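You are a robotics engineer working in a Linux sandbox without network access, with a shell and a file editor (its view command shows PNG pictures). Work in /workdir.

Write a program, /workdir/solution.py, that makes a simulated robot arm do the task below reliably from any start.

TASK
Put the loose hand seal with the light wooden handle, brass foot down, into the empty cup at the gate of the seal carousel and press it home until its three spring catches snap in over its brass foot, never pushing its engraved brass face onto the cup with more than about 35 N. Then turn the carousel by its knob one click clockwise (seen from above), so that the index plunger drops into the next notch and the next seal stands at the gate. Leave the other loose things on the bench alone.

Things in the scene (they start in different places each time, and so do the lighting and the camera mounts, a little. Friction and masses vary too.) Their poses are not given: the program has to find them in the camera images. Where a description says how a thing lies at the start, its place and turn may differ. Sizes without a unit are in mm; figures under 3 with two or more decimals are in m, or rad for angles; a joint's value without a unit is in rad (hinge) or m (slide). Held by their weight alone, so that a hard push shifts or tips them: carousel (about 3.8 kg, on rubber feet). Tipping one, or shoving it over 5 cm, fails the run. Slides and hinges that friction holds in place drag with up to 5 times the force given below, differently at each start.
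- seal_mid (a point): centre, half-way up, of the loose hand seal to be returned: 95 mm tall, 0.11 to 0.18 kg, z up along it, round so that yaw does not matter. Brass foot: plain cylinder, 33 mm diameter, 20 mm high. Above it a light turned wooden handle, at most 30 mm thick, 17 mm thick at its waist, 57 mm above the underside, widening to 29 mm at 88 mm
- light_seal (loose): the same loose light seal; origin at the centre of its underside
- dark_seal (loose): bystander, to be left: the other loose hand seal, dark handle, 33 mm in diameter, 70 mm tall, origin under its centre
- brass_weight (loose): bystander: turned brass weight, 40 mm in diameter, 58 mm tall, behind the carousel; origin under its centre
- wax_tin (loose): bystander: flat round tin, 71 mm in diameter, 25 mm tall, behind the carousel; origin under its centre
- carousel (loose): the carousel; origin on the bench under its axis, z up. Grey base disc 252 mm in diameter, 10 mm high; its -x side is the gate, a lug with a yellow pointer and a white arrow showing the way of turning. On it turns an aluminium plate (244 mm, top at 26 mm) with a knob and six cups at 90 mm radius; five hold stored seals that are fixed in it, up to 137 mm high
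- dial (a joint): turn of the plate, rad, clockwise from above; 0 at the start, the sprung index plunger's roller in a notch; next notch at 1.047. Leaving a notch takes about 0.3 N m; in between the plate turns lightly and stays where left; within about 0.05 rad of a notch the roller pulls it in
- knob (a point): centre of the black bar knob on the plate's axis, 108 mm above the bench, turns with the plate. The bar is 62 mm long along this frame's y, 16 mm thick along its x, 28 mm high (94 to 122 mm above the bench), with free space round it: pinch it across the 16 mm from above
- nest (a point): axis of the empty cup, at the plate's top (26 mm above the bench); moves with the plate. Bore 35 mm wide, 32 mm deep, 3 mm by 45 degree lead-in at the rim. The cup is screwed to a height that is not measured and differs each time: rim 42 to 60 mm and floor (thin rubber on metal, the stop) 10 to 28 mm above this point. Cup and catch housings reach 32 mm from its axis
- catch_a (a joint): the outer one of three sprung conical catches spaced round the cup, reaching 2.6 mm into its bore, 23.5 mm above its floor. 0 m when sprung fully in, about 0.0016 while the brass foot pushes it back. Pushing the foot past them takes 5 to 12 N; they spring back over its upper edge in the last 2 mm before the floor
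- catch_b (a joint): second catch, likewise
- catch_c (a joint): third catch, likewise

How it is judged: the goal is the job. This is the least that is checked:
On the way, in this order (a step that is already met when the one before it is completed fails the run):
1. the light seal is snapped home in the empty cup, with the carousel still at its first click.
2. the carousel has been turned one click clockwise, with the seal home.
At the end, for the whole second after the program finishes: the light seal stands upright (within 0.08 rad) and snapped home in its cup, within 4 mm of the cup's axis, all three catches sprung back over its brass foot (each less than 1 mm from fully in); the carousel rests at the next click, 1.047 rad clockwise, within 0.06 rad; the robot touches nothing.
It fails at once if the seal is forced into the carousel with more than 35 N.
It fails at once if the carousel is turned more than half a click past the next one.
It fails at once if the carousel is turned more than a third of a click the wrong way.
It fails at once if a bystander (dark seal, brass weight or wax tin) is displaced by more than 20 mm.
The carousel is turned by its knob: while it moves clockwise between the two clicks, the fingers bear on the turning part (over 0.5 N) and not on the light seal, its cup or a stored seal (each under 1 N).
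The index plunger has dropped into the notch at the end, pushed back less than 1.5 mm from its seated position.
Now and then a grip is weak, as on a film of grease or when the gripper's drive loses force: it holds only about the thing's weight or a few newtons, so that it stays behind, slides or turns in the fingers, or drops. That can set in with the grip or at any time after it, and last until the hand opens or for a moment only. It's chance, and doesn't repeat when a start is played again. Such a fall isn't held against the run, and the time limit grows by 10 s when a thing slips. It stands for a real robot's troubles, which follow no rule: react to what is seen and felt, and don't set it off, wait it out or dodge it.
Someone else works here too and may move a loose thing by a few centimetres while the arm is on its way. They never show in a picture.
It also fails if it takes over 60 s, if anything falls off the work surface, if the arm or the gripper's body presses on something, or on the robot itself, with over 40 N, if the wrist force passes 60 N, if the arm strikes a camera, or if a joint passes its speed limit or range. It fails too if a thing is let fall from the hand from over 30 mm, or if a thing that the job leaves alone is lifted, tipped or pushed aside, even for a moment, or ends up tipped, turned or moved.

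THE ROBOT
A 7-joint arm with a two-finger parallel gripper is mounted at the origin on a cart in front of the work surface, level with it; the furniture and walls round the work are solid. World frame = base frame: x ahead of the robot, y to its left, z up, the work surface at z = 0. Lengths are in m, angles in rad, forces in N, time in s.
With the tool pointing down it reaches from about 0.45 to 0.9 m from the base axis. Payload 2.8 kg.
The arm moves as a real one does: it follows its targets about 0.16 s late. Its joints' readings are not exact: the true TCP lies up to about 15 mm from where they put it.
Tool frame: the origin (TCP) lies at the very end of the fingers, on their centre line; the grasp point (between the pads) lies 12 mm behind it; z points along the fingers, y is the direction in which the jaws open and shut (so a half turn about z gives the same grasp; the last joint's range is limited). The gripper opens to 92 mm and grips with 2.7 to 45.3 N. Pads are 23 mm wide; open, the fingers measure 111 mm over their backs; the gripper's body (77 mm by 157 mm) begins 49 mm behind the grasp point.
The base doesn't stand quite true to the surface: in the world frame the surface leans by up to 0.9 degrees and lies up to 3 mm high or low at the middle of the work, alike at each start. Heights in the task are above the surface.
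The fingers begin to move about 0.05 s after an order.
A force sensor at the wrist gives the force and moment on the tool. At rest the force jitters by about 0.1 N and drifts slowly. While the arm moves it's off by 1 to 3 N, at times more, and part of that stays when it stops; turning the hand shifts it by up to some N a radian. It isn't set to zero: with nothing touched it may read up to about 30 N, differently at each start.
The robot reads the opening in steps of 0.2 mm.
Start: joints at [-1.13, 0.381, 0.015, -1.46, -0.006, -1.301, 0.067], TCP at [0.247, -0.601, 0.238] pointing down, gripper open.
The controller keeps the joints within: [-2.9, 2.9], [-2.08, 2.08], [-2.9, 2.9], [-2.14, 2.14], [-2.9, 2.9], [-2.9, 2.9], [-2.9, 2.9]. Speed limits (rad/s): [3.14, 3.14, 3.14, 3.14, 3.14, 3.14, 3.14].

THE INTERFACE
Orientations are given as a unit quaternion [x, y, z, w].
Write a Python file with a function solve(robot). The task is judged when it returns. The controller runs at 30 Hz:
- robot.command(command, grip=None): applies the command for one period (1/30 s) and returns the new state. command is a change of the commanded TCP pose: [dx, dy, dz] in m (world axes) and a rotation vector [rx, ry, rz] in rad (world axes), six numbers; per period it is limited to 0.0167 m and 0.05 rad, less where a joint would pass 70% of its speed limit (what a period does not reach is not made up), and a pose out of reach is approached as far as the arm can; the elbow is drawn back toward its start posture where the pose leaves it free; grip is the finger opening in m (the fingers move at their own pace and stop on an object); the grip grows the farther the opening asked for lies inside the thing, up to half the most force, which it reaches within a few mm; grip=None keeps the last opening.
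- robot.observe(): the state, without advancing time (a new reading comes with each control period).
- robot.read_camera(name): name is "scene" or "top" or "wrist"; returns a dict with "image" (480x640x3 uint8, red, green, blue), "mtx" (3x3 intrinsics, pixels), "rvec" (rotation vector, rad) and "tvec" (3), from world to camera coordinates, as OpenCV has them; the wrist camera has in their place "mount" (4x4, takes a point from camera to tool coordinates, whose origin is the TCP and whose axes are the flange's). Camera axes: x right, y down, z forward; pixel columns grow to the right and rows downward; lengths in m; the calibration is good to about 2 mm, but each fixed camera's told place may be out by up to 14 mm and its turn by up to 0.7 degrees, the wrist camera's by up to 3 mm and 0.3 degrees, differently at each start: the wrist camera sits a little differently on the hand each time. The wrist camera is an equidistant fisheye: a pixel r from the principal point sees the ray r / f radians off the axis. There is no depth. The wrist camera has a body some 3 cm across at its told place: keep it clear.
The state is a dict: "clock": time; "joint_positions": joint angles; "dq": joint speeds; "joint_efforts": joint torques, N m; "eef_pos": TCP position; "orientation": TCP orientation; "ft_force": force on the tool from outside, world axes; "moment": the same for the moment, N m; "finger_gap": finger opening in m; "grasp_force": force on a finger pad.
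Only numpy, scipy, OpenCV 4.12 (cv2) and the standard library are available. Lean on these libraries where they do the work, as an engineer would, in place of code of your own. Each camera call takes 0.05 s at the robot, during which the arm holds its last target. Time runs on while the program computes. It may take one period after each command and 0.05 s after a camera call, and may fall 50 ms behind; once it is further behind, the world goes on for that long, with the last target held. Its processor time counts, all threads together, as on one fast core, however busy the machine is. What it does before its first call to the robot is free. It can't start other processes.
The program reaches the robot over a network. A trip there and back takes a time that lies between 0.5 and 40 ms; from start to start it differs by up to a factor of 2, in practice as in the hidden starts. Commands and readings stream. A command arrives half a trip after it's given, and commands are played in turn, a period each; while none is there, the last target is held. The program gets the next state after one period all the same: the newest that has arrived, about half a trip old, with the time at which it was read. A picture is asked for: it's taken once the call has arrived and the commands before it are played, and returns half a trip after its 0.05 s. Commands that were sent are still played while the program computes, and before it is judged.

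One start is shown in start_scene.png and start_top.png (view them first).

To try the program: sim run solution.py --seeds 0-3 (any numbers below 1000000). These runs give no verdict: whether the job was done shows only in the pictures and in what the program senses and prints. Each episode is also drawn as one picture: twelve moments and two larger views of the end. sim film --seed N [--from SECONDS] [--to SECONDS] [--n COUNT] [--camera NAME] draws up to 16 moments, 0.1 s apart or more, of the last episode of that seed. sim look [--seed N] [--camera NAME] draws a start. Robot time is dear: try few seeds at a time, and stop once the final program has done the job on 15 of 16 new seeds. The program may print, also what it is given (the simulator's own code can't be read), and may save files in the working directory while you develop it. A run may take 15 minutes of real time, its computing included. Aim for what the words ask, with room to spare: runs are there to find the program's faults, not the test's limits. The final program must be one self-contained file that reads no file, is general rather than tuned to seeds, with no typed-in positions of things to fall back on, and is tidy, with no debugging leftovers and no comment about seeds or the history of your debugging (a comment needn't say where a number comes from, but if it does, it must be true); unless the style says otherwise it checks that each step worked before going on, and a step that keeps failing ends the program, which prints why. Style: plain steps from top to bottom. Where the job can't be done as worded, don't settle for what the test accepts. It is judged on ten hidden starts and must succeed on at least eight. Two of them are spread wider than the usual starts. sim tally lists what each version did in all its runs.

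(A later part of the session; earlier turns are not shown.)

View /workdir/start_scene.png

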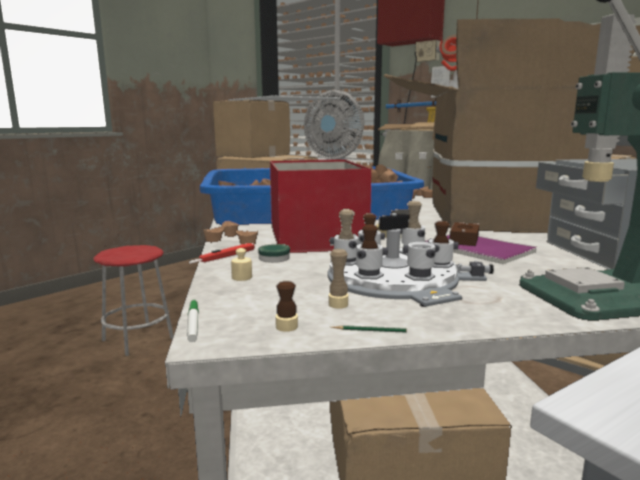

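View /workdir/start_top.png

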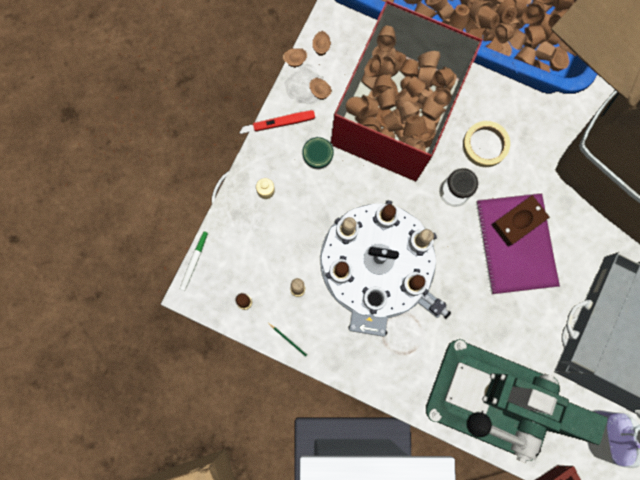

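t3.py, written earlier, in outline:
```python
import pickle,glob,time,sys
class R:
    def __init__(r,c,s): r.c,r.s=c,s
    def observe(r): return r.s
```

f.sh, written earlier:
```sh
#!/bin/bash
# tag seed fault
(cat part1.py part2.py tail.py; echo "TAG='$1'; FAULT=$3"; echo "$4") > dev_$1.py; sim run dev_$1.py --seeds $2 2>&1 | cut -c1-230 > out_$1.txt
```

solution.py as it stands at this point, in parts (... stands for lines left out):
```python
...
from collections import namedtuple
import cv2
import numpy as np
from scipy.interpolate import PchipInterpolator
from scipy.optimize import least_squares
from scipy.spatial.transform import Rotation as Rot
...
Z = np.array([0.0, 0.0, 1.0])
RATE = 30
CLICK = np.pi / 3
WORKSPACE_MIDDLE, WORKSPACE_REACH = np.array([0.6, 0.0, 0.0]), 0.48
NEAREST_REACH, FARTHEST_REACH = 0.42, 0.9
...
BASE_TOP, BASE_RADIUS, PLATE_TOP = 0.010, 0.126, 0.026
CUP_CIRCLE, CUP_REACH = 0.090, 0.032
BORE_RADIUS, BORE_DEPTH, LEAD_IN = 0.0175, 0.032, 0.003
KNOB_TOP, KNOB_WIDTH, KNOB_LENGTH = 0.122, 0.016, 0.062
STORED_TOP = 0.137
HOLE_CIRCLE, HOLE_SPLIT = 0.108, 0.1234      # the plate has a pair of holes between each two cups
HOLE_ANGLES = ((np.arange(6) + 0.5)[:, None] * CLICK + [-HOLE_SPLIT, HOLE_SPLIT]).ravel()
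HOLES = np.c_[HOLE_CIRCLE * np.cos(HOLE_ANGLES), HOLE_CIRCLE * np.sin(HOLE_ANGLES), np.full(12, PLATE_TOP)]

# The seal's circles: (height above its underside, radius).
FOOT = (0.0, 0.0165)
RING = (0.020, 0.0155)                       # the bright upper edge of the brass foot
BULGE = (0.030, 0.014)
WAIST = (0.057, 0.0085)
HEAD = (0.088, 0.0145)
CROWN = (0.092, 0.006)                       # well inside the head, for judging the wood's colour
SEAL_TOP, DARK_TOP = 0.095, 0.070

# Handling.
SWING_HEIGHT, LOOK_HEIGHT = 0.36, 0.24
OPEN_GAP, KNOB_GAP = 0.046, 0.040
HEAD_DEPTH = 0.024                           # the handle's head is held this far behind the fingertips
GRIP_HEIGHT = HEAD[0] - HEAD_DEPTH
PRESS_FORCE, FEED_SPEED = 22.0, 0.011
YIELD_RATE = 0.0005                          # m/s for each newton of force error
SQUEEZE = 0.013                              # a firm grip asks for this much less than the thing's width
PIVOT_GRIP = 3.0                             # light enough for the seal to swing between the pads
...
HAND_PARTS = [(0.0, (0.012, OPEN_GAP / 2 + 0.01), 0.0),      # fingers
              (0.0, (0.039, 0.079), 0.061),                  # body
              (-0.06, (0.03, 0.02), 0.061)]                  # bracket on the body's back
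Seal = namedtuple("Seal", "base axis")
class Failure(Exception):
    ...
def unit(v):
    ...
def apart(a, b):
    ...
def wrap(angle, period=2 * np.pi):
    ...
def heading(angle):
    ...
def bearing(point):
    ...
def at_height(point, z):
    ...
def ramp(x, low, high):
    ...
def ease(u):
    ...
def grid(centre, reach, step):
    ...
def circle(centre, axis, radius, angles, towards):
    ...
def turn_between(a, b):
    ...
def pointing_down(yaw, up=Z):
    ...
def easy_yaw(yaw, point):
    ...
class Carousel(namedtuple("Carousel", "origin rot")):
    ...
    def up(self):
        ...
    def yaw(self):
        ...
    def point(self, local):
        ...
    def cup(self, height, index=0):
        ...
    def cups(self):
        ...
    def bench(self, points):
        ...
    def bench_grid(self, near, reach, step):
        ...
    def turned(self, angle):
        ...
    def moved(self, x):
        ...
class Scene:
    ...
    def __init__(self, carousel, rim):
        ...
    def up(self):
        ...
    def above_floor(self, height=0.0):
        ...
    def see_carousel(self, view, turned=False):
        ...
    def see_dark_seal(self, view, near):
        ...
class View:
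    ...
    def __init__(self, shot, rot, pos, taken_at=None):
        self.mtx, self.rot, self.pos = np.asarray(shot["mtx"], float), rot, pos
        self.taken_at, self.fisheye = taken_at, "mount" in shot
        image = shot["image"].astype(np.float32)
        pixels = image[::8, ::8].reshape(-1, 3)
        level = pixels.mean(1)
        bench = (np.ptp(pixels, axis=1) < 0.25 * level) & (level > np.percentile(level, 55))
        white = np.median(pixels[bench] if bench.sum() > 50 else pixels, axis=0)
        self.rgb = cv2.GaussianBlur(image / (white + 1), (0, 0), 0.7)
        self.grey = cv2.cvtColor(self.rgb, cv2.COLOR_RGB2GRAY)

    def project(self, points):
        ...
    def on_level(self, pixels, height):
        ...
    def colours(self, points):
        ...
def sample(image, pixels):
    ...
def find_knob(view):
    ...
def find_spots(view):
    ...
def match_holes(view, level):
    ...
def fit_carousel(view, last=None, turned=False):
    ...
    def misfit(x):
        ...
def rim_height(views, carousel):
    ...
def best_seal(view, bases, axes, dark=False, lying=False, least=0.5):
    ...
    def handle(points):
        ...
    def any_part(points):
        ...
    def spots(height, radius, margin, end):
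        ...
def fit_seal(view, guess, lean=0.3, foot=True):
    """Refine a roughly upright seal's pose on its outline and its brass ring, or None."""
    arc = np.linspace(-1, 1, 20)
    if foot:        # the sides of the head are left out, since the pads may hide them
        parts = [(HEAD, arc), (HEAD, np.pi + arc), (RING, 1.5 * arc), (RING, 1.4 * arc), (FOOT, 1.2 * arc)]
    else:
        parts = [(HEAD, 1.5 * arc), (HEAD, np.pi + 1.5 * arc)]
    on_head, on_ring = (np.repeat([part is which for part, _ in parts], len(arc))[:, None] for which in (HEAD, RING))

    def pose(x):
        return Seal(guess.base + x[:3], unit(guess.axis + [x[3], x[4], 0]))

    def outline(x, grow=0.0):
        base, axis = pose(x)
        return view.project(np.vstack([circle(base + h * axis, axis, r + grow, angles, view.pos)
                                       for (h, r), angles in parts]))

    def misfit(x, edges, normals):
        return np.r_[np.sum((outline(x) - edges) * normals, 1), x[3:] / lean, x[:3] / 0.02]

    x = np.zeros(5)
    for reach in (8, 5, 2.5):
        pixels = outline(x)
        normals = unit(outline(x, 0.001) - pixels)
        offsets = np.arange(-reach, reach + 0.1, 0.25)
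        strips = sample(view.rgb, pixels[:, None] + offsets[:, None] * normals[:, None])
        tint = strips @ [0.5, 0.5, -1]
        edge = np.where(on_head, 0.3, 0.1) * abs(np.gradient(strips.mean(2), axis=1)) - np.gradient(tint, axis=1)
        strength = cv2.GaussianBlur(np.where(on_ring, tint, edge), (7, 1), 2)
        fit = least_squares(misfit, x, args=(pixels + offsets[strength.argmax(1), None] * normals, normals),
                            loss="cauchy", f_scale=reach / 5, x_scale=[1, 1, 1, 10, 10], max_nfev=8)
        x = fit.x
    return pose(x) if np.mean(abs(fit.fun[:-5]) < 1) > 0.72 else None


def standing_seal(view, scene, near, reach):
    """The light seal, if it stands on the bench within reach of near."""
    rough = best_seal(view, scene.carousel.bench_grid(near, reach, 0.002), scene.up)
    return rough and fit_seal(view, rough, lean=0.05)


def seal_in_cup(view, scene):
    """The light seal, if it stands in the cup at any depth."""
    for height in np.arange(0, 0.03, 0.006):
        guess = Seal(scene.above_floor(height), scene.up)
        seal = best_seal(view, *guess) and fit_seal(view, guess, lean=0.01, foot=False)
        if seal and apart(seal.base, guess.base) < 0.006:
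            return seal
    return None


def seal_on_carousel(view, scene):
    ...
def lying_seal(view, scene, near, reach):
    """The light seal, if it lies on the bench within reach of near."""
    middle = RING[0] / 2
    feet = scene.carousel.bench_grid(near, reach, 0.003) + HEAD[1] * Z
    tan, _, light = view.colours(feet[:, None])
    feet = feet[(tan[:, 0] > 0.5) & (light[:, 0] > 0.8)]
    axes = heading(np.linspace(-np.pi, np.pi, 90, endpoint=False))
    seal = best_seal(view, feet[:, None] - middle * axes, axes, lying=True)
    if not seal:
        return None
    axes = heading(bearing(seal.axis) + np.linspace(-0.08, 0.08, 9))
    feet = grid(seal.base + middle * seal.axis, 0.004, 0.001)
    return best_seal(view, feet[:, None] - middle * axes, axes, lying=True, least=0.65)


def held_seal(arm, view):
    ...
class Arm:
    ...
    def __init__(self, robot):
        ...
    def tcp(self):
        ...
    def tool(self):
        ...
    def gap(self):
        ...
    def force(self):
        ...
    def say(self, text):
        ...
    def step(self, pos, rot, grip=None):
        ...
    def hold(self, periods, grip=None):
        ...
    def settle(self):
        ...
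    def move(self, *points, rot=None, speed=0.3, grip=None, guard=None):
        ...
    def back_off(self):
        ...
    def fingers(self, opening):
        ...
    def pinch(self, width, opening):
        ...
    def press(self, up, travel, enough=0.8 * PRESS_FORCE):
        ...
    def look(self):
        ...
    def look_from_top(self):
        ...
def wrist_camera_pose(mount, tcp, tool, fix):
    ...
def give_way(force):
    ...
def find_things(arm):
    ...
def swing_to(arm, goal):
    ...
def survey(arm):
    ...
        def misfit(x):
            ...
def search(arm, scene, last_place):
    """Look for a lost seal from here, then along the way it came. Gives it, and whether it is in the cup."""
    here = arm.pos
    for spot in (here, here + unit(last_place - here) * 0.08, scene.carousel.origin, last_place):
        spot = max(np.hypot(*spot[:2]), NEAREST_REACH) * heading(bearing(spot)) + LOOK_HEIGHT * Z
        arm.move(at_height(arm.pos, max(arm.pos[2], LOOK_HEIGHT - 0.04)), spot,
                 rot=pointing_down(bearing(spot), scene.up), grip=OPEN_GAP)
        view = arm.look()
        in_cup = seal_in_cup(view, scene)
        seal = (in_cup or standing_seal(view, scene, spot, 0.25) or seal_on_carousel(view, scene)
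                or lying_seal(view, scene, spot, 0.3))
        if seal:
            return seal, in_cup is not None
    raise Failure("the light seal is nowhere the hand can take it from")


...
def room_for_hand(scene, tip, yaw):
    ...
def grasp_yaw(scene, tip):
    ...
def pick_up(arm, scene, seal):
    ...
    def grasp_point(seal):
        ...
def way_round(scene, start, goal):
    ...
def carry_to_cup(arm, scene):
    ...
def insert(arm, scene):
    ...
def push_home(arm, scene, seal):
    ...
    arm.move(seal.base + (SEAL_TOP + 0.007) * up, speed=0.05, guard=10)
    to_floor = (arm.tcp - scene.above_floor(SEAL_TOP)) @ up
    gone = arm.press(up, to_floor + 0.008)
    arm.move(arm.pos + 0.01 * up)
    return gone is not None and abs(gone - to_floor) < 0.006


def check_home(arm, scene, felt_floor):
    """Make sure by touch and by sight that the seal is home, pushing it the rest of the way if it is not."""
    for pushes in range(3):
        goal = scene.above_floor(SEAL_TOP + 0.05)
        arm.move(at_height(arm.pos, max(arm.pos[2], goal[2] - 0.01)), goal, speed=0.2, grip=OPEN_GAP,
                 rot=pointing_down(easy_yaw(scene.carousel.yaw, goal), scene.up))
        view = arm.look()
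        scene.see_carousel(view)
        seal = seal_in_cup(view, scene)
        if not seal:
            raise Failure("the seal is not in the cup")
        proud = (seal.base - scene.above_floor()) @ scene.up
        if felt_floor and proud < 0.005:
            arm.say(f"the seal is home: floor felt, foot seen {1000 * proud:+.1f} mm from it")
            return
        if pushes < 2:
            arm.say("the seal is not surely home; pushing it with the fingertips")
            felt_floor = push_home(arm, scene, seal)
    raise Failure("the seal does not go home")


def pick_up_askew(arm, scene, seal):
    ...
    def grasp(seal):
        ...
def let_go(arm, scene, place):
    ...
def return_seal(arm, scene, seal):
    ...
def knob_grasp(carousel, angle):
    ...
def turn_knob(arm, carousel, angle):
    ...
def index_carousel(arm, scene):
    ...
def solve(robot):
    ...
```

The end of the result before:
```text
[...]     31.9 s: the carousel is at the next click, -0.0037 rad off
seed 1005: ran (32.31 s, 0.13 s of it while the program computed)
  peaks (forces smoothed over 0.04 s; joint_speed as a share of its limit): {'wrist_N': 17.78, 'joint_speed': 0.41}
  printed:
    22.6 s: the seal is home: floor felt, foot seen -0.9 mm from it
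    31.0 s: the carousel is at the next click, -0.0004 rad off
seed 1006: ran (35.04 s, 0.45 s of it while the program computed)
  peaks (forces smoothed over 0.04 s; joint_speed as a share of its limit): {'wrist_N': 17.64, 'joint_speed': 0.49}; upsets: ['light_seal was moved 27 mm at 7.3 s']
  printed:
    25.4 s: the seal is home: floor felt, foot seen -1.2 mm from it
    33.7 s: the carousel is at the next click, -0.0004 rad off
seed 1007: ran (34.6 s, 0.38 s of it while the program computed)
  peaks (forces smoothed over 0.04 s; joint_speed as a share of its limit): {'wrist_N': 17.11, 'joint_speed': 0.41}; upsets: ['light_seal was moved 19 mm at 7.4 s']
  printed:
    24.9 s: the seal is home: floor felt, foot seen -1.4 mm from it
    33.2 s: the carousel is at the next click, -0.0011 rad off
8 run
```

```bash
cd /workdir; ./f.sh d 1002 None; cat out_d.txt; python3 -c "
import cv2,numpy as np,pickle,glob
log,pics=pickle.load(open(glob.glob('data/r_d_*')[0],'rb'))
P=[(c,s) for n,c,s in pics][3:9]
for c,s in P: print(s['clock'],s['eef_pos'].round(4))
cv2.imwrite('m.png',np.hstack([cv2.convertScaleAbs(cv2.resize(c['image'][150:400,245:395,::-1],None,fx=2.1,fy=2.1,interpolation=cv2.INTER_CUBIC),alpha=1.4) for c,s in P]))"
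```

View /workdir/m.png

```text
seed 1002: ran (43.13 s, 0.98 s of it while the program computed)
  peaks (forces smoothed over 0.04 s; joint_speed as a share of its limit): {'wrist_N': 17.92, 'joint_speed': 0.41}
  printed:
    11.0 s: the seal is not between the fingers
    15.8 s: the seal is not between the fingers
    33.3 s: the seal is home: floor felt, foot seen -0.5 mm from it
    41.7 s: the carousel is at the next click, -0.0008 rad off
    data/r_d_0.636.pkl
seed 1002 drawn, picture: /workdir/pics/film_32_1002.png
1 run
8.9583 [0.6602 0.2107 0.1296]
11.0083 [0.6644 0.2201 0.0629]
12.7667 [0.6651 0.2205 0.2402]
14.4167 [0.6637 0.2186 0.1268]
15.7583 [0.6641 0.2198 0.0628]
17.7167 [0.664  0.2197 0.2396]
```

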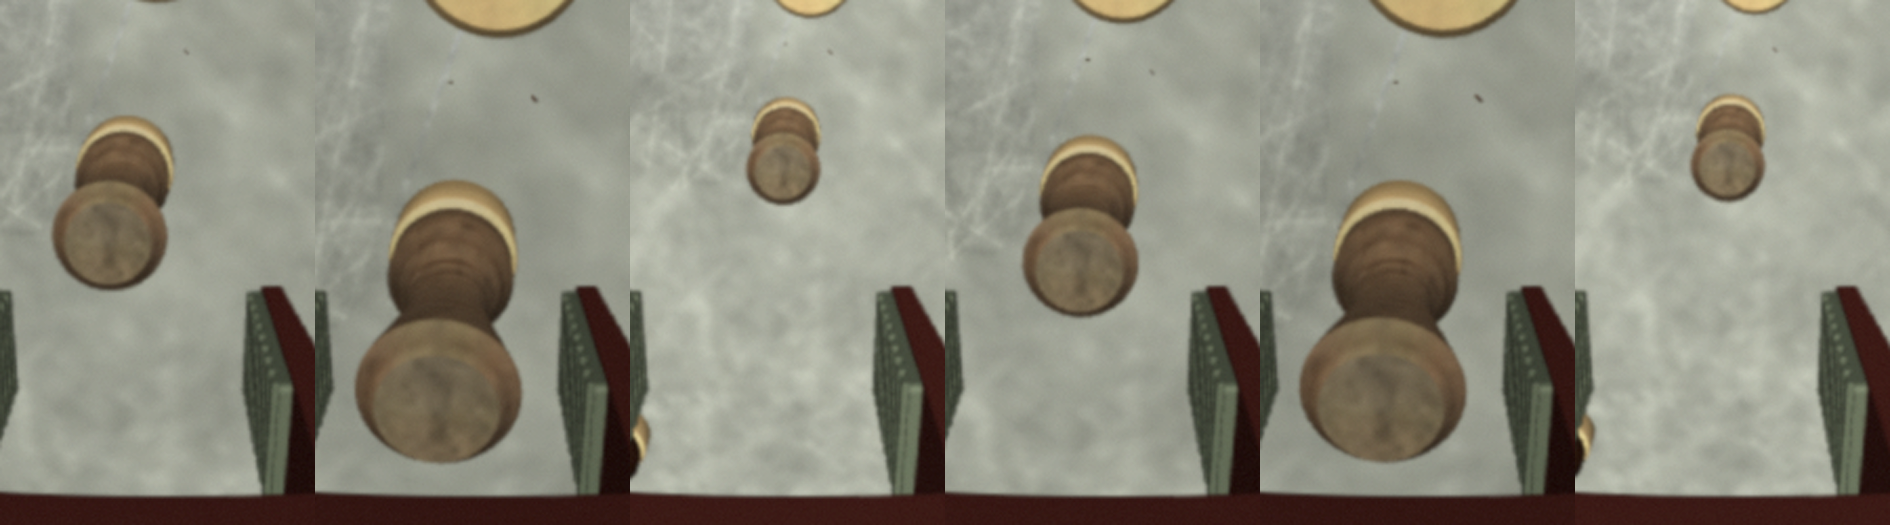

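```bash
cd /workdir; cat > t7.py <<'E'
from t3 import *
base=open('solution.py').read().replace("    return pose(x) if np.mean","    DB[:]=[np.mean(abs(fit.fun[:-5]) < 1),np.median(fit.fun[:-5].reshape(-1,20),1),fit.fun[:-5]]\n    return pose(x) if np.mean")
def load(h,r,new):
    s=base
    if new: s=s.replace("RING = (0.020, 0.0155)","RING = (%f, %f)"%(h,r)).replace("np.where(on_ring, tint, edge)","np.where(on_ring, np.gradient(strips.mean(2), axis=1), edge)")
    G={'DB':[]};exec(s.replace("> 0.72 else","> 0.0 else"),G);return G
D=[]
for f in sorted(glob.glob('data/r_*')):
    log,pics=pickle.load(open(f,'rb'))
    v=Arm(R(*pics[2][1:])).look(); c=fit_carousel(v); sc=Scene(c,rim_height([v],c))
    k=0
    for n,c,s in pics[3:]:
        a=Arm(R(c,s));v=a.look()
        if .02<s['finger_gap']<.03 and k<2 and s['clock']<20+10*('_d_' in f): D.append((f,v,Seal(a.tcp+.064*a.tool.apply(Z),-a.tool.apply(Z)),a));k+=1
        elif s['clock']<12 and s['finger_gap']>.04:
            g=best_seal(v,sc.carousel.bench_grid(a.tcp,.05,.002),sc.up)
            if g: D.append((f,v,g,a))
print(len(D))
ref=None
for h,r,new in [(0,0,0),(.02,.0140,1),(.02,.0143,1),(.02,.0146,1),(.022,.0146,1),(.022,.0150,1),(.024,.0150,1)]:
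    G=load(h,r,new);o=[];P=[];F=[]
    for f,v,g,a in D:
        s=G['fit_seal'](v,g);o.append([G['DB'][0],*G['DB'][1]]);P.append(a.tool.inv().apply(np.r_[[s.base-a.tcp,s.axis]]).ravel());F.append(G['DB'][2])
    o=np.array(o);P=np.array(P)
    if ref is None: ref=P
    print(h,r,np.sort(o[:,0])[:6],np.median(o,0),'shift mm',np.median(P-ref,0)*1e3,np.abs(P-ref).max(0)*1e3); print('    ',np.median(F,0)[40:60].round(1))
E
python3 t7.py
```

```text
64
0 0 [0.72 0.72 0.75 0.8  0.83 0.87] [ 0.95   0.05   0.004 -0.194 -0.204  0.322] shift mm [0. 0. 0. 0. 0. 0.] [0. 0. 0. 0. 0. 0.]
     [ 0.   0.  -0.  -0.2 -0.2 -0.2 -0.2 -0.2 -0.2 -0.2 -0.2 -0.2 -0.2 -0.2 -0.2 -0.2 -0.2  0.   0.   0. ]
0.02 0.014 [0.71 0.73 0.75 0.76 0.78 0.79] [ 0.83   0.071  0.005 -0.53  -0.447  0.441] shift mm [ 0.116 -0.057 -0.096 -0.843  0.587 -0.001] [0.587 0.517 0.607 4.861 5.986 0.059]
     [-2.1 -1.5 -1.2 -0.9 -0.7 -0.5 -0.3 -0.1 -0.1 -0.  -0.  -0.  -0.1 -0.3 -0.4 -0.6 -0.8 -1.2 -1.5 -1.9]
0.02 0.0143 [0.82 0.85 0.85 0.85 0.85 0.86] [ 0.89   0.024  0.005 -0.283 -0.23   0.156] shift mm [-0.165 -0.027  0.056  1.494  0.318  0.   ] [0.434 0.183 0.401 5.371 2.011 0.019]
     [-1.3 -1.  -0.8 -0.6 -0.3 -0.3 -0.1  0.   0.2  0.2  0.2  0.2 -0.  -0.  -0.2 -0.3 -0.5 -0.8 -1.  -1.3]
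0.02 0.0146 [0.82 0.84 0.84 0.85 0.86 0.87] [ 0.94  -0.046  0.009 -0.006  0.039 -0.167] shift mm [-0.416 -0.049  0.211  3.454  0.416  0.005] [0.683 0.21  0.447 7.246 2.302 0.037]
     [-0.9 -0.6 -0.5 -0.2 -0.1  0.   0.2  0.3  0.5  0.5  0.5  0.3  0.3  0.2  0.  -0.1 -0.2 -0.4 -0.6 -0.9]
0.022 0.0146 [0.82 0.86 0.88 0.89 0.89 0.89] [ 0.95   0.092  0.011 -0.247 -0.236  0.293] shift mm [ 0.02  -0.008 -0.097  0.442  0.24  -0.001] [0.29  0.158 0.472 3.822 1.701 0.017]
     [-0.8 -0.5 -0.5 -0.3 -0.3 -0.2 -0.2 -0.1 -0.  -0.  -0.  -0.  -0.1 -0.2 -0.2 -0.2 -0.3 -0.5 -0.5 -0.7]
0.022 0.015 [0.82 0.83 0.84 0.84 0.84 0.87] [ 0.95  -0.063 -0.003  0.034  0.031 -0.176] shift mm [-0.479 -0.057  0.357  3.278  0.387  0.005] [0.938 0.274 0.77  9.8   3.12  0.04 ]
     [-0.2  0.   0.   0.   0.   0.   0.   0.   0.2  0.1  0.1  0.   0.   0.1  0.   0.   0.   0.   0.  -0.3]
0.024 0.015 [0.82 0.86 0.87 0.87 0.88 0.89] [ 0.955  0.052 -0.004 -0.217 -0.167  0.299] shift mm [-0.013 -0.007  0.043  0.083  0.09  -0.001] [0.603 0.145 0.448 6.398 1.798 0.021]
     [-0.2  0.2  0.   0.  -0.2 -0.2 -0.2 -0.2 -0.3 -0.3 -0.3 -0.3 -0.3 -0.3 -0.2 -0.  -0.   0.   0.2 -0.1]
```

```bash
cd /workdir; grep -n "RING\|on_ring\|brass ring" solution.py; python3 - <<'E'
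s=open('solution.py').read()
def rep(a,b):
    global s
    assert s.count(a)==1,a
    s=s.replace(a,b)
rep("RING = (0.020, 0.0155)                       # the bright upper edge of the brass foot",
    "COLLAR = (0.024, 0.015)                      # the handle's lower end, dark against the foot's bright top")
rep("    middle = RING[0] / 2\n","    middle = FOOT_HEIGHT / 2\n")
rep("SEAL_TOP, DARK_TOP = 0.095, 0.070","FOOT_HEIGHT, SEAL_TOP, DARK_TOP = 0.020, 0.095, 0.070")
rep("on its outline and its brass ring, or None","on the edges of its head, collar and foot, or None")
rep("(RING, 1.5 * arc), (RING, 1.4 * arc)","(COLLAR, 1.5 * arc), (COLLAR, 1.4 * arc)")
rep("    on_head, on_ring = (np.repeat([part is which for part, _ in parts], len(arc))[:, None] for which in (HEAD, RING))",
    "    on_head, on_collar = (np.repeat([part is which for part, _ in parts], len(arc))[:, None]\n                          for which in (HEAD, COLLAR))")
rep('''        tint = strips @ [0.5, 0.5, -1]
        edge = np.where(on_head, 0.3, 0.1) * abs(np.gradient(strips.mean(2), axis=1)) - np.gradient(tint, axis=1)
        strength = cv2.GaussianBlur(np.where(on_ring, tint, edge), (7, 1), 2)
''','''        brighter, greyer = np.gradient(strips.mean(2), axis=1), -np.gradient(strips @ [0.5, 0.5, -1], axis=1)
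        strength = np.where(on_collar, brighter, greyer + np.where(on_head, 0.3, 0.1) * abs(brighter))
        strength = cv2.GaussianBlur(strength, (7, 1), 2)
''')
rep("< 1) > 0.72 else None","< 1) > 0.7 else None")
open('solution.py','w').write(s)
E
grep -n "RING" solution.py; awk 'length>120' solution.py; sim run solution.py --seeds 1002 | grep -v drawn
```

```text
34:RING = (0.020, 0.0155)                       # the bright upper edge of the brass foot
366:    """Refine a roughly upright seal's pose on its outline and its brass ring, or None."""
369:        parts = [(HEAD, arc), (HEAD, np.pi + arc), (RING, 1.5 * arc), (RING, 1.4 * arc), (FOOT, 1.2 * arc)]
372:    on_head, on_ring = (np.repeat([part is which for part, _ in parts], len(arc))[:, None] for which in (HEAD, RING))
393:        strength = cv2.GaussianBlur(np.where(on_ring, tint, edge), (7, 1), 2)
432:    middle = RING[0] / 2
seed 1002: ran (33.32 s, 0.17 s of it while the program computed)
  peaks (forces smoothed over 0.04 s; joint_speed as a share of its limit): {'wrist_N': 18.14, 'joint_speed': 0.41}
  printed:
    23.6 s: the seal is home: floor felt, foot seen -0.2 mm from it
    32.0 s: the carousel is at the next click, -0.0012 rad off
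1 run
```

```bash
cd /workdir; md5sum solution.py; sim run solution.py --seeds 2000-2007 > fin1.txt; grep -v drawn fin1.txt
```

```text
5b4db5e4bdbdcd824d4ae6acfad7e9e2  solution.py
seed 2000: ran (60.09 s, 1.73 s of it while the program computed)
  peaks (forces smoothed over 0.04 s; joint_speed as a share of its limit): {'wrist_N': 18.47, 'joint_speed': 0.45}; upsets: ['light_seal was moved 18 mm at 7.5 s']
  printed:
    23.7 s: the seal is not in the cup
    26.4 s: the seal is lying or leaning; letting it hang upright
    43.2 s: the seal is not in the cup
    48.3 s: the seal is not in the cup
    53.2 s: the seal is not in the cup
    58.5 s: the seal is not in the cup
    58.8 s: stopped, because the seal could not be brought home in five tries
seed 2001: ran (38.81 s, 0.18 s of it while the program computed)
  peaks (forces smoothed over 0.04 s; joint_speed as a share of its limit): {'wrist_N': 19.0, 'joint_speed': 0.65}
  printed:
    22.6 s: the seal is not surely home; pushing it with the fingertips
    28.5 s: the seal is home: floor felt, foot seen -0.8 mm from it
    37.5 s: the carousel is at the next click, -0.0005 rad off
seed 2002: ran (32.45 s, 0.43 s of it while the program computed)
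  peaks (forces smoothed over 0.04 s; joint_speed as a share of its limit): {'wrist_N': 17.84, 'joint_speed': 0.43}
  printed:
    22.3 s: the seal is home: floor felt, foot seen -1.3 mm from it
    31.1 s: the carousel is at the next click, -0.0005 rad off
seed 2003: ran (34.02 s, 0.34 s of it while the program computed)
  peaks (forces smoothed over 0.04 s; joint_speed as a share of its limit): {'wrist_N': 18.1, 'joint_speed': 0.48}
  printed:
    23.9 s: the seal is home: floor felt, foot seen -1.0 mm from it
    32.7 s: the carousel is at the next click, -0.0007 rad off
seed 2004: ran (35.04 s, 0.24 s of it while the program computed)
  peaks (forces smoothed over 0.04 s; joint_speed as a share of its limit): {'wrist_N': 17.39, 'joint_speed': 0.41}; upsets: ['light_seal was moved 35 mm at 7.4 s']
  printed:
    25.0 s: the seal is home: floor felt, foot seen -0.8 mm from it
    33.7 s: the carousel is at the next click, -0.0035 rad off
seed 2005: ran (35.71 s, 0.35 s of it while the program computed)
  peaks (forces smoothed over 0.04 s; joint_speed as a share of its limit): {'wrist_N': 18.11, 'joint_speed': 0.41}; upsets: ['light_seal was moved 27 mm at 7.8 s']
  printed:
    25.6 s: the seal is home: floor felt, foot seen -0.3 mm from it
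    34.4 s: the carousel is at the next click, -0.0001 rad off
seed 2006: ran (34.25 s, 0.52 s of it while the program computed)
  peaks (forces smoothed over 0.04 s; joint_speed as a share of its limit): {'wrist_N': 17.92, 'joint_speed': 0.41}; upsets: ['light_seal was moved 24 mm at 7.8 s']
  printed:
    24.6 s: the seal is home: floor felt, foot seen -1.2 mm from it
    33.0 s: the carousel is at the next click, -0.0007 rad off
seed 2007: ran (37.76 s, 0.47 s of it while the program computed)
  peaks (forces smoothed over 0.04 s; joint_speed as a share of its limit): {'wrist_N': 17.57, 'joint_speed': 0.51}; upsets: ['light_seal was moved 34 mm at 7.4 s']
  printed:
    8.9 s: the seal is not where it was seen
    27.4 s: the seal is home: floor felt, foot seen -1.0 mm from it
    36.5 s: the carousel is at the next click, -0.0006 rad off
8 run
```

```bash
cd /workdir; grep drawn fin1.txt | head -2; cp $(grep "2000 drawn" fin1.txt | awk '{print $NF}') f2000.png; ./f.sh e 2000 None & ./f.sh f 2001 None & ./f.sh g 2007 None & wait; cat out_e.txt out_f.txt out_g.txt; python3 -c "
import cv2,numpy as np,pickle,glob
rows=[]
for t,a in (('e',6),('f',6),('g',2)):
  log,pics=pickle.load(open(glob.glob('data/r_%s_*'%t)[0],'rb'))
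  P=[(c,s) for n,c,s in pics][a:a+5]
  for c,s in P: print(t,s['clock'],s['eef_pos'].round(4),s['finger_gap'])
  rows.append(np.hstack([cv2.convertScaleAbs(cv2.resize(c['image'][140:400,200:440,::-1],None,fx=1.6,fy=1.6,interpolation=cv2.INTER_CUBIC),alpha=1.3) for c,s in P]))
cv2.imwrite('m.png',np.vstack(rows))"
```

View /workdir/m.png

View /workdir/f2000.png

```text
seed 2000 drawn, picture: /workdir/pics/film_41_2000.png
seed 2001 drawn, picture: /workdir/pics/film_41_2001.png
seed 2000: ran (54.46 s, 1.35 s of it while the program computed)
  peaks (forces smoothed over 0.04 s; joint_speed as a share of its limit): {'wrist_N': 18.37, 'joint_speed': 0.47}; upsets: ['light_seal was moved 18 mm at 7.4 s']
  printed:
    23.3 s: the seal is not in the cup
    26.1 s: the seal is lying or leaning; letting it hang upright
    41.6 s: the seal is not in the cup
    45.4 s: the seal is not in the cup
    49.1 s: the seal is not in the cup
    52.9 s: the seal is not in the cup
    53.2 s: stopped, because the seal could not be brought home in five tries
    data/r_e_0.619.pkl
seed 2000 drawn, picture: /workdir/pics/film_42_2000.png
1 run
seed 2001: ran (40.05 s, 0.62 s of it while the program computed)
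  peaks (forces smoothed over 0.04 s; joint_speed as a share of its limit): {'wrist_N': 17.92, 'joint_speed': 0.65}
  printed:
    11.6 s: the seal slipped out of the fingers
    29.8 s: the seal is home: floor felt, foot seen -1.2 mm from it
    38.7 s: the carousel is at the next click, +0.0002 rad off
    data/r_f_0.624.pkl
seed 2001 drawn, picture: /workdir/pics/film_44_2001.png
1 run
seed 2007: ran (38.32 s, 0.7 s of it while the program computed)
  peaks (forces smoothed over 0.04 s; joint_speed as a share of its limit): {'wrist_N': 17.8, 'joint_speed': 0.51}; upsets: ['light_seal was moved 34 mm at 7.8 s']
  printed:
    9.4 s: the seal is not where it was seen
    27.9 s: the seal is home: floor felt, foot seen -1.1 mm from it
    36.9 s: the carousel is at the next click, -0.0005 rad off
    data/r_g_0.615.pkl
seed 2007 drawn, picture: /workdir/pics/film_43_2007.png
1 run
e 13.5333 [0.4963 0.2964 0.1571] 0.026712
e 15.925 [0.4414 0.0556 0.1565] 0.026712
e 16.775 [0.4423 0.0559 0.1457] 0.026712
e 23.3167 [0.4405 0.0552 0.1881] 0.046032
e 24.5 [0.4407 0.0554 0.2403] 0.046032
f 16.0 [0.5445 0.3205 0.1234] 0.046032
f 17.25 [0.5448 0.3218 0.063 ] 0.046032
f 18.7 [0.5456 0.3203 0.1533] 0.025703999999999998
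f 22.15 [0.523  0.0274 0.1526] 0.025703999999999998
f 23.0 [0.5218 0.0272 0.14  ] 0.025703999999999998
g 7.2083 [0.6014 0.0222 0.242 ] 0.09155999999999999
g 9.4333 [0.5275 0.1822 0.1262] 0.046032
g 11.2833 [0.5275 0.1822 0.24  ] 0.046032
g 14.25 [0.546  0.156  0.1226] 0.046032
g 16.0667 [0.546  0.1582 0.0596] 0.046032
```

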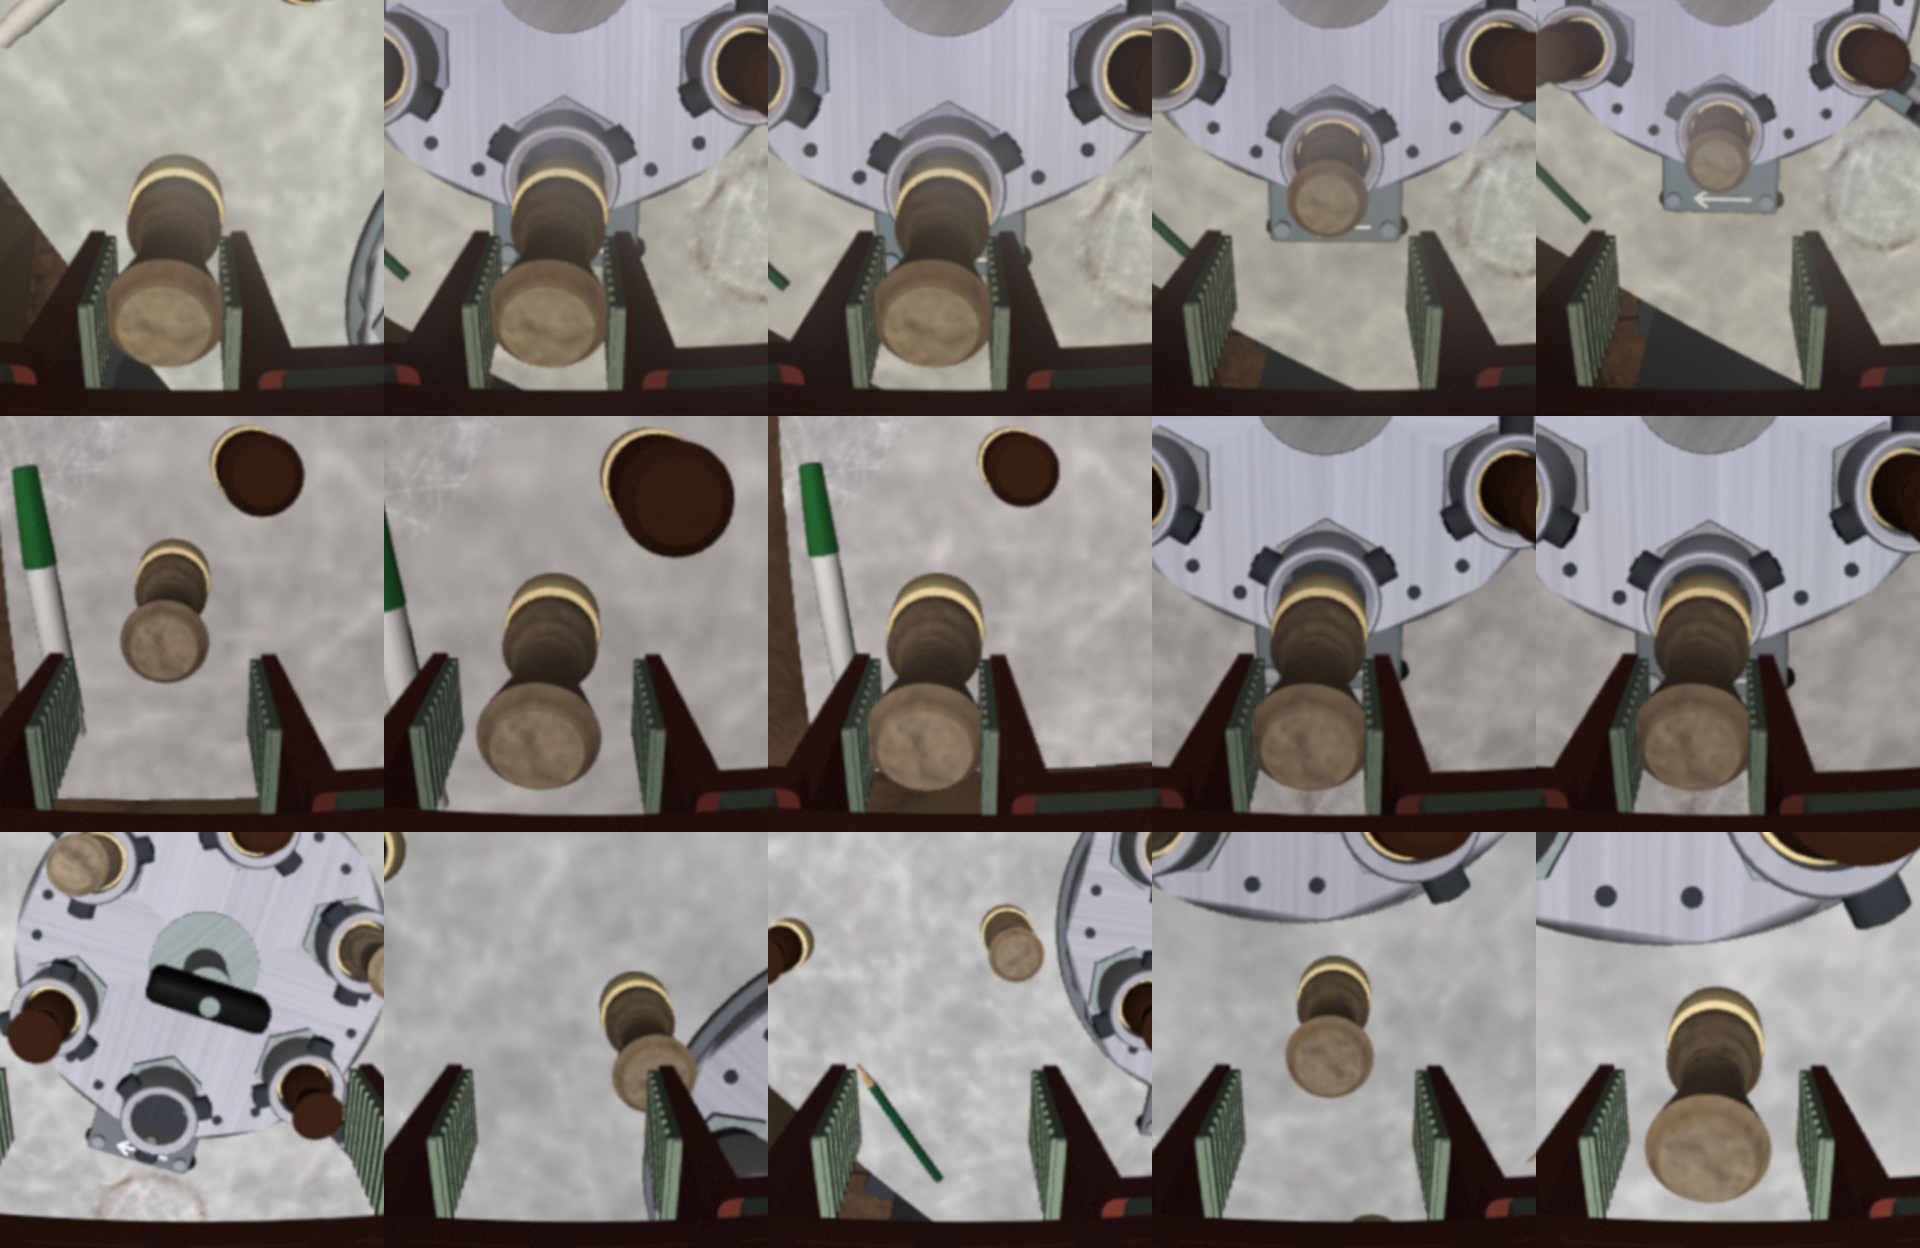

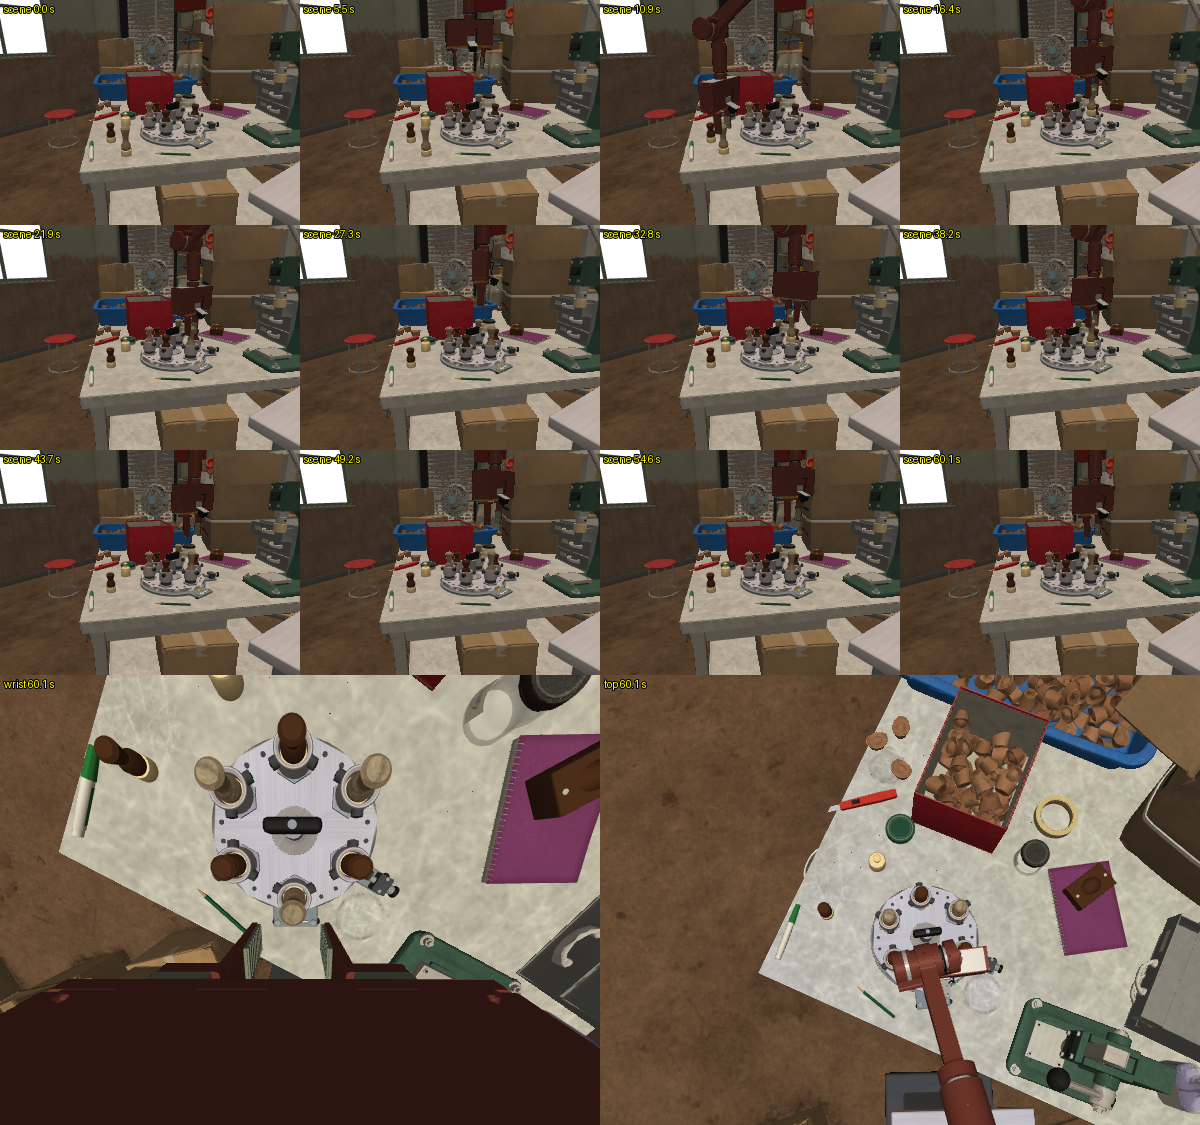

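```bash
cd /workdir; cat > t8.py <<'E'
from t3 import *
s2=src.replace("        self.rgb = cv2.Gauss","        self.white=white\n        self.rgb = cv2.Gauss").replace("    return pose(x) if np.mean","    DB[:]=[np.mean(abs(fit.fun[:-5]) < 1)]\n    return pose(x) if np.mean")
G={'SC':SC,'DB':[]};exec(s2,G)
for f in sorted(glob.glob('data/r_*')):
    log,pics=pickle.load(open(f,'rb'))
    v=Arm(R(*pics[2][1:])).look(); c=fit_carousel(v); sc=G['Scene'](c,rim_height([v],c));W=[];o=[]
    for n,c,s in pics[1:]:
        v=G['Arm'](R(c,s)).look();W.append(round(float((v.white[0]-v.white[2])/v.white.mean()),2))
        if s['finger_gap']>.035 and s['clock']>15 and s['eef_pos'][2]>.15 and sc.see_carousel(v,True):
            SC.clear();G['DB'][:]=[];r=G['seal_in_cup'](v,sc);o.append((bool(r),SC[-1:],np.round(G['DB'],2).tolist()))
    print(f[7:],W[:14]);print('      ',o[-6:])
E
python3 t8.py
```

```text
0.602.pkl_17576 [0.02, 0.02, 0.02, 0.03, 0.02, 0.01, 0.01, 0.02, 0.02, 0.01]
       [(True, [0.85], [1.0]), (True, [0.75], [0.98]), (True, [0.75], [0.98])]
0.604.pkl_17579 [0.02, 0.02, 0.01, 0.01, 0.02, 0.01, 0.01, 0.02, 0.01, 0.01]
       [(True, [0.85], [1.0]), (True, [0.75], [0.98]), (True, [0.75], [0.98])]
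0.607.pkl_17506 [0.06, 0.06, 0.06, 0.04, 0.06, 0.04, 0.06, 0.05, 0.06, 0.05, 0.06]
       [(True, [0.85], [1.0]), (True, [0.8], [0.9]), (True, [0.77], [0.9])]
0.612.pkl_17514 [0.0, 0.0, 0.01, 0.01, 0.01, 0.02, -0.01, -0.01, -0.01, -0.0, -0.01]
       [(True, [0.85], [1.0]), (True, [0.77], [0.98]), (True, [0.76], [0.95])]
0.613.pkl_17505 [-0.05, -0.05, -0.04, -0.04, -0.04, -0.06, -0.06, -0.06, -0.05, -0.05]
       [(True, [0.85], [1.0]), (True, [0.75], [0.98]), (True, [0.76], [0.98])]
0.619.pkl_17510 [0.0, 0.01, 0.01, 0.01, 0.01, 0.01, 0.01, 0.01, 0.01, 0.01]
       [(True, [0.85], [1.0]), (True, [0.76], [0.98]), (True, [0.75], [0.98])]
a_0.617.pkl [-0.07, -0.07, -0.08, -0.08, -0.07, -0.07, -0.07, -0.06, -0.07, -0.06, -0.06, -0.07, -0.06, -0.07]
       [(False, [], []), (False, [], []), (False, [], []), (True, [0.83], [1.0]), (True, [0.76], [0.98])]
a_0.619.pkl [0.05, 0.06, 0.06, 0.06, 0.06, 0.06, 0.05, 0.05, 0.05, 0.06, 0.05, 0.05, 0.05, 0.06]
       [(False, [], []), (True, [0.87], [1.0]), (True, [0.85], [1.0]), (True, [0.78], [0.9]), (True, [0.8], [0.92])]
b_0.596.pkl [0.01, 0.0, 0.02, 0.01, 0.02, 0.01, 0.0, 0.01, 0.01, 0.01, -0.01, -0.01, -0.01, -0.01]
       [(False, [], []), (True, [0.85], [1.0]), (True, [0.76], [1.0]), (True, [0.78], [0.98])]
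b_0.618.pkl [0.03, 0.03, 0.02, 0.03, 0.03, 0.03, 0.03, 0.03, 0.03, 0.03, 0.03, 0.03, 0.03]
       [(True, [0.85], [1.0]), (True, [0.75], [0.92]), (True, [0.75], [0.92])]
b_0.625.pkl [0.0, 0.0, 0.01, 0.0, 0.0, 0.0, 0.0, 0.0, 0.0, 0.0, 0.0, 0.0]
       [(True, [0.68], [1.0]), (True, [0.83], [1.0]), (True, [0.71], [0.98]), (True, [0.72], [0.98])]
b_0.627.pkl [0.05, 0.05, 0.07, 0.07, 0.06, 0.06, 0.04, 0.04, 0.04, 0.04, 0.04, 0.04, 0.04, 0.04]
       [(False, [], [])]
c_0.605.pkl [0.11, 0.11, 0.12, 0.11, 0.11, 0.11, 0.1, 0.1, 0.11, 0.11, 0.1, 0.11]
       [(True, [0.85], [1.0]), (True, [0.75], [0.95]), (True, [0.75], [0.98]), (True, [0.75], [0.98])]
c_0.611.pkl [0.02, 0.01, 0.02, 0.02, 0.02, 0.02, 0.02, 0.01, 0.02, 0.01, 0.02, 0.02, 0.02, 0.01]
       [(True, [0.85], [1.0]), (True, [0.75], [0.92]), (True, [0.77], [0.92])]
c_0.614.pkl [0.02, 0.02, 0.02, 0.02, 0.02, 0.02, 0.02, 0.02, 0.02, 0.01, 0.02]
       [(True, [0.83], [0.98]), (True, [0.69], [1.0]), (True, [0.86], [1.0]), (True, [0.77], [0.98]), (True, [0.76], [0.98])]
d_0.636.pkl [0.04, 0.03, 0.06, 0.07, 0.07, 0.06, 0.07, 0.06, 0.06, 0.07, 0.06, 0.04, 0.05, 0.05]
       [(True, [0.88], [1.0]), (True, [0.82], [0.92]), (True, [0.81], [0.92])]
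e_0.619.pkl [0.08, 0.07, 0.05, 0.06, 0.07, 0.05, 0.07, 0.06, 0.07, 0.08, 0.07, 0.07, 0.07, 0.07]
       [(False, [], []), (True, [0.72], [0.88]), (False, [0.25], []), (False, [], []), (True, [0.73], [0.88]), (False, [0.24], [])]
f_0.624.pkl [0.05, 0.05, 0.05, 0.05, 0.04, 0.05, 0.05, 0.05, 0.05, 0.05, 0.04, 0.05, 0.05]
       [(True, [0.85], [1.0]), (True, [0.75], [0.95]), (True, [0.75], [0.98])]
g_0.615.pkl [0.0, 0.0, 0.01, 0.01, -0.01, -0.01, 0.0, -0.01, -0.01, -0.01, -0.01, -0.01, -0.01]
       [(True, [0.85], [1.0]), (True, [0.77], [0.98]), (True, [0.77], [0.98])]
```

```bash
cd /workdir; python3 - <<'E'
s=open('solution.py').read()
def rep(a,b):
    global s
    assert s.count(a)==1,a
    s=s.replace(a,b)
rep('''        seal = best_seal(view, *guess) and fit_seal(view, guess, lean=0.01, foot=False)
''','''        wooden = view.colours(grid(scene.above_floor(height + CROWN[0]), CROWN[1], 0.003)[None])[0].mean() > 0.25
        seal = wooden and fit_seal(view, guess, lean=0.01, foot=False)
''')
rep('''    """The light seal, if it stands in the cup at any depth."""''','''    """The light seal, if it stands in the cup at any depth. Only its head is sure to show there."""''')
a=s.index("def check_home");b=s.index("        proud = ")
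s=s[:a]+'''def look_into_cup(arm, scene):
    """Rise above the cup and find the seal in it, from a second viewpoint if the first shows none."""
    for turn in (0.0, 0.6):
        yaw = easy_yaw(scene.carousel.yaw, scene.above_floor()) + turn
        goal = scene.above_floor(SEAL_TOP + 0.05) + 0.06 * turn * heading(yaw + np.pi / 2)
        arm.move(at_height(arm.pos, max(arm.pos[2], goal[2] - 0.01)), goal, rot=pointing_down(yaw, scene.up),
                 speed=0.2, grip=OPEN_GAP)
        view = arm.look()
        scene.see_carousel(view)
        seal = seal_in_cup(view, scene)
        if seal:
            return seal
    raise Failure("the seal is not in the cup")


def check_home(arm, scene, felt_floor):
    """Make sure by touch and by sight that the seal is home, pushing it the rest of the way if it is not."""
    for pushes in range(3):
        seal = look_into_cup(arm, scene)
'''+s[b:]
open('solution.py','w').write(s)
E
python3 t8.py | grep -A1 "^e_\|^a_0.617"; cat > t9.py <<'E'
from t3 import *
import collections
rng=np.random.default_rng(0)
def smudge(c,uv):
    im=c['image'].astype('f4');y,x=np.mgrid[:480,:640];uv=uv+rng.normal(0,12,2)
    g=(.55*np.exp(-((x-uv[0])**2+(y-uv[1])**2)/(2*28**2)))[...,None]
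    bl=cv2.resize(cv2.GaussianBlur(cv2.resize(im,(80,60),interpolation=cv2.INTER_AREA),(0,0),6),(640,480))
    veil=.5*bl+.5*np.percentile(im.reshape(-1,3)[::50],80,axis=0)
    return dict(c,image=(im*(1-g)+g*veil).astype('u1'))
E=collections.defaultdict(list)
def rec(k,a,b): E[k].append(np.inf if b is None or b is False else np.linalg.norm(np.ravel(a)-np.ravel(b)))
for f in sorted(glob.glob('data/r_*')):
    log,pics=pickle.load(open(f,'rb'))
    L=lambda c,s:Arm(R(c,s)).look()
    _,c,s=pics[2];v=L(c,s);car=fit_carousel(v);sc=Scene(car,rim_height([v],car))
    for P in (car.cup(sc.rim),car.point(.122*Z),car.cup(.085,3)):
        w=L(smudge(c,v.project(P)),s);k=fit_carousel(w);rec('carousel',car.cup(.08),k and k.cup(.08));rec('rim',sc.rim,rim_height([w],car))
    _,c,s=pics[0];v=Arm(R(c,s)).look_from_top();k,l,d=find_things(Arm(R(c,s)))
    for P in (k+.122*Z,l.base+.09*Z):
        try: k2,l2,_=find_things(Arm(R(smudge(c,v.project(P)),s)));rec('top',np.r_[k,l.base],np.r_[k2,l2.base])
        except Failure: rec('top',0,None)
    n=collections.Counter()
    for _,c,s in pics[3:]:
        v=L(c,s);a=Arm(R(c,s))
        if .02<s['finger_gap']<.03 and n['h']<2:
            n['h']+=1;h=held_seal(a,v)
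            for z in (0.01,.09):
                try: rec('held',h.base,held_seal(a,L(smudge(c,v.project(h.base+z*Z)),s)).base)
                except Failure: rec('held',0,None)
        elif s['clock']<10 and n['s']<1:
            h=standing_seal(v,sc,a.tcp,.06)
            if h:
              n['s']+=1
              for z in (0.01,.09): r=standing_seal(L(smudge(c,v.project(h.base+z*Z)),s),sc,a.tcp,.06);rec('standing',h.base,r and r.base)
        elif s['finger_gap']>.044 and s['clock']>15 and n['c']<1 and .15<a.tcp[2]<.21 and sc.see_carousel(v):
            h=seal_in_cup(v,sc)
            if h:
              n['c']+=1
              for z in (0.02,.09): r=seal_in_cup(L(smudge(c,v.project(h.base+z*Z)),s),sc);rec('incup',h.base,r and r.base)
for k,e in E.items(): e=np.array(e)*1e3;print(k,len(e),'missed',np.isinf(e).sum(),'worst mm',np.sort(e[np.isfinite(e)])[-4:])
E
python3 t9.py
```

```text
a_0.617.pkl [-0.07, -0.07, -0.08, -0.08, -0.07, -0.07, -0.07, -0.06, -0.07, -0.06, -0.06, -0.07, -0.06, -0.07]
       [(False, [], []), (False, [], []), (False, [], []), (True, [], [1.0]), (True, [], [0.98])]
--
e_0.619.pkl [0.08, 0.07, 0.05, 0.06, 0.07, 0.05, 0.07, 0.06, 0.07, 0.08, 0.07, 0.07, 0.07, 0.07]
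       [(True, [], [0.98]), (True, [], [0.88]), (True, [], [1.0]), (True, [], [1.0]), (True, [], [0.88]), (True, [], [1.0])]
carousel 57 missed 0 worst mm [0.082 0.086 0.087 0.088]
rim 57 missed 0 worst mm [0.25 0.25 0.25 0.25]
top 38 missed 5 worst mm [ 4.243  4.243 61.188 82.976]
standing 36 missed 7 worst mm [0.281 0.303 0.357 0.439]
held 74 missed 0 worst mm [0.131 0.133 0.164 0.165]
incup 36 missed 1 worst mm [0.469 0.481 0.486 0.542]
```

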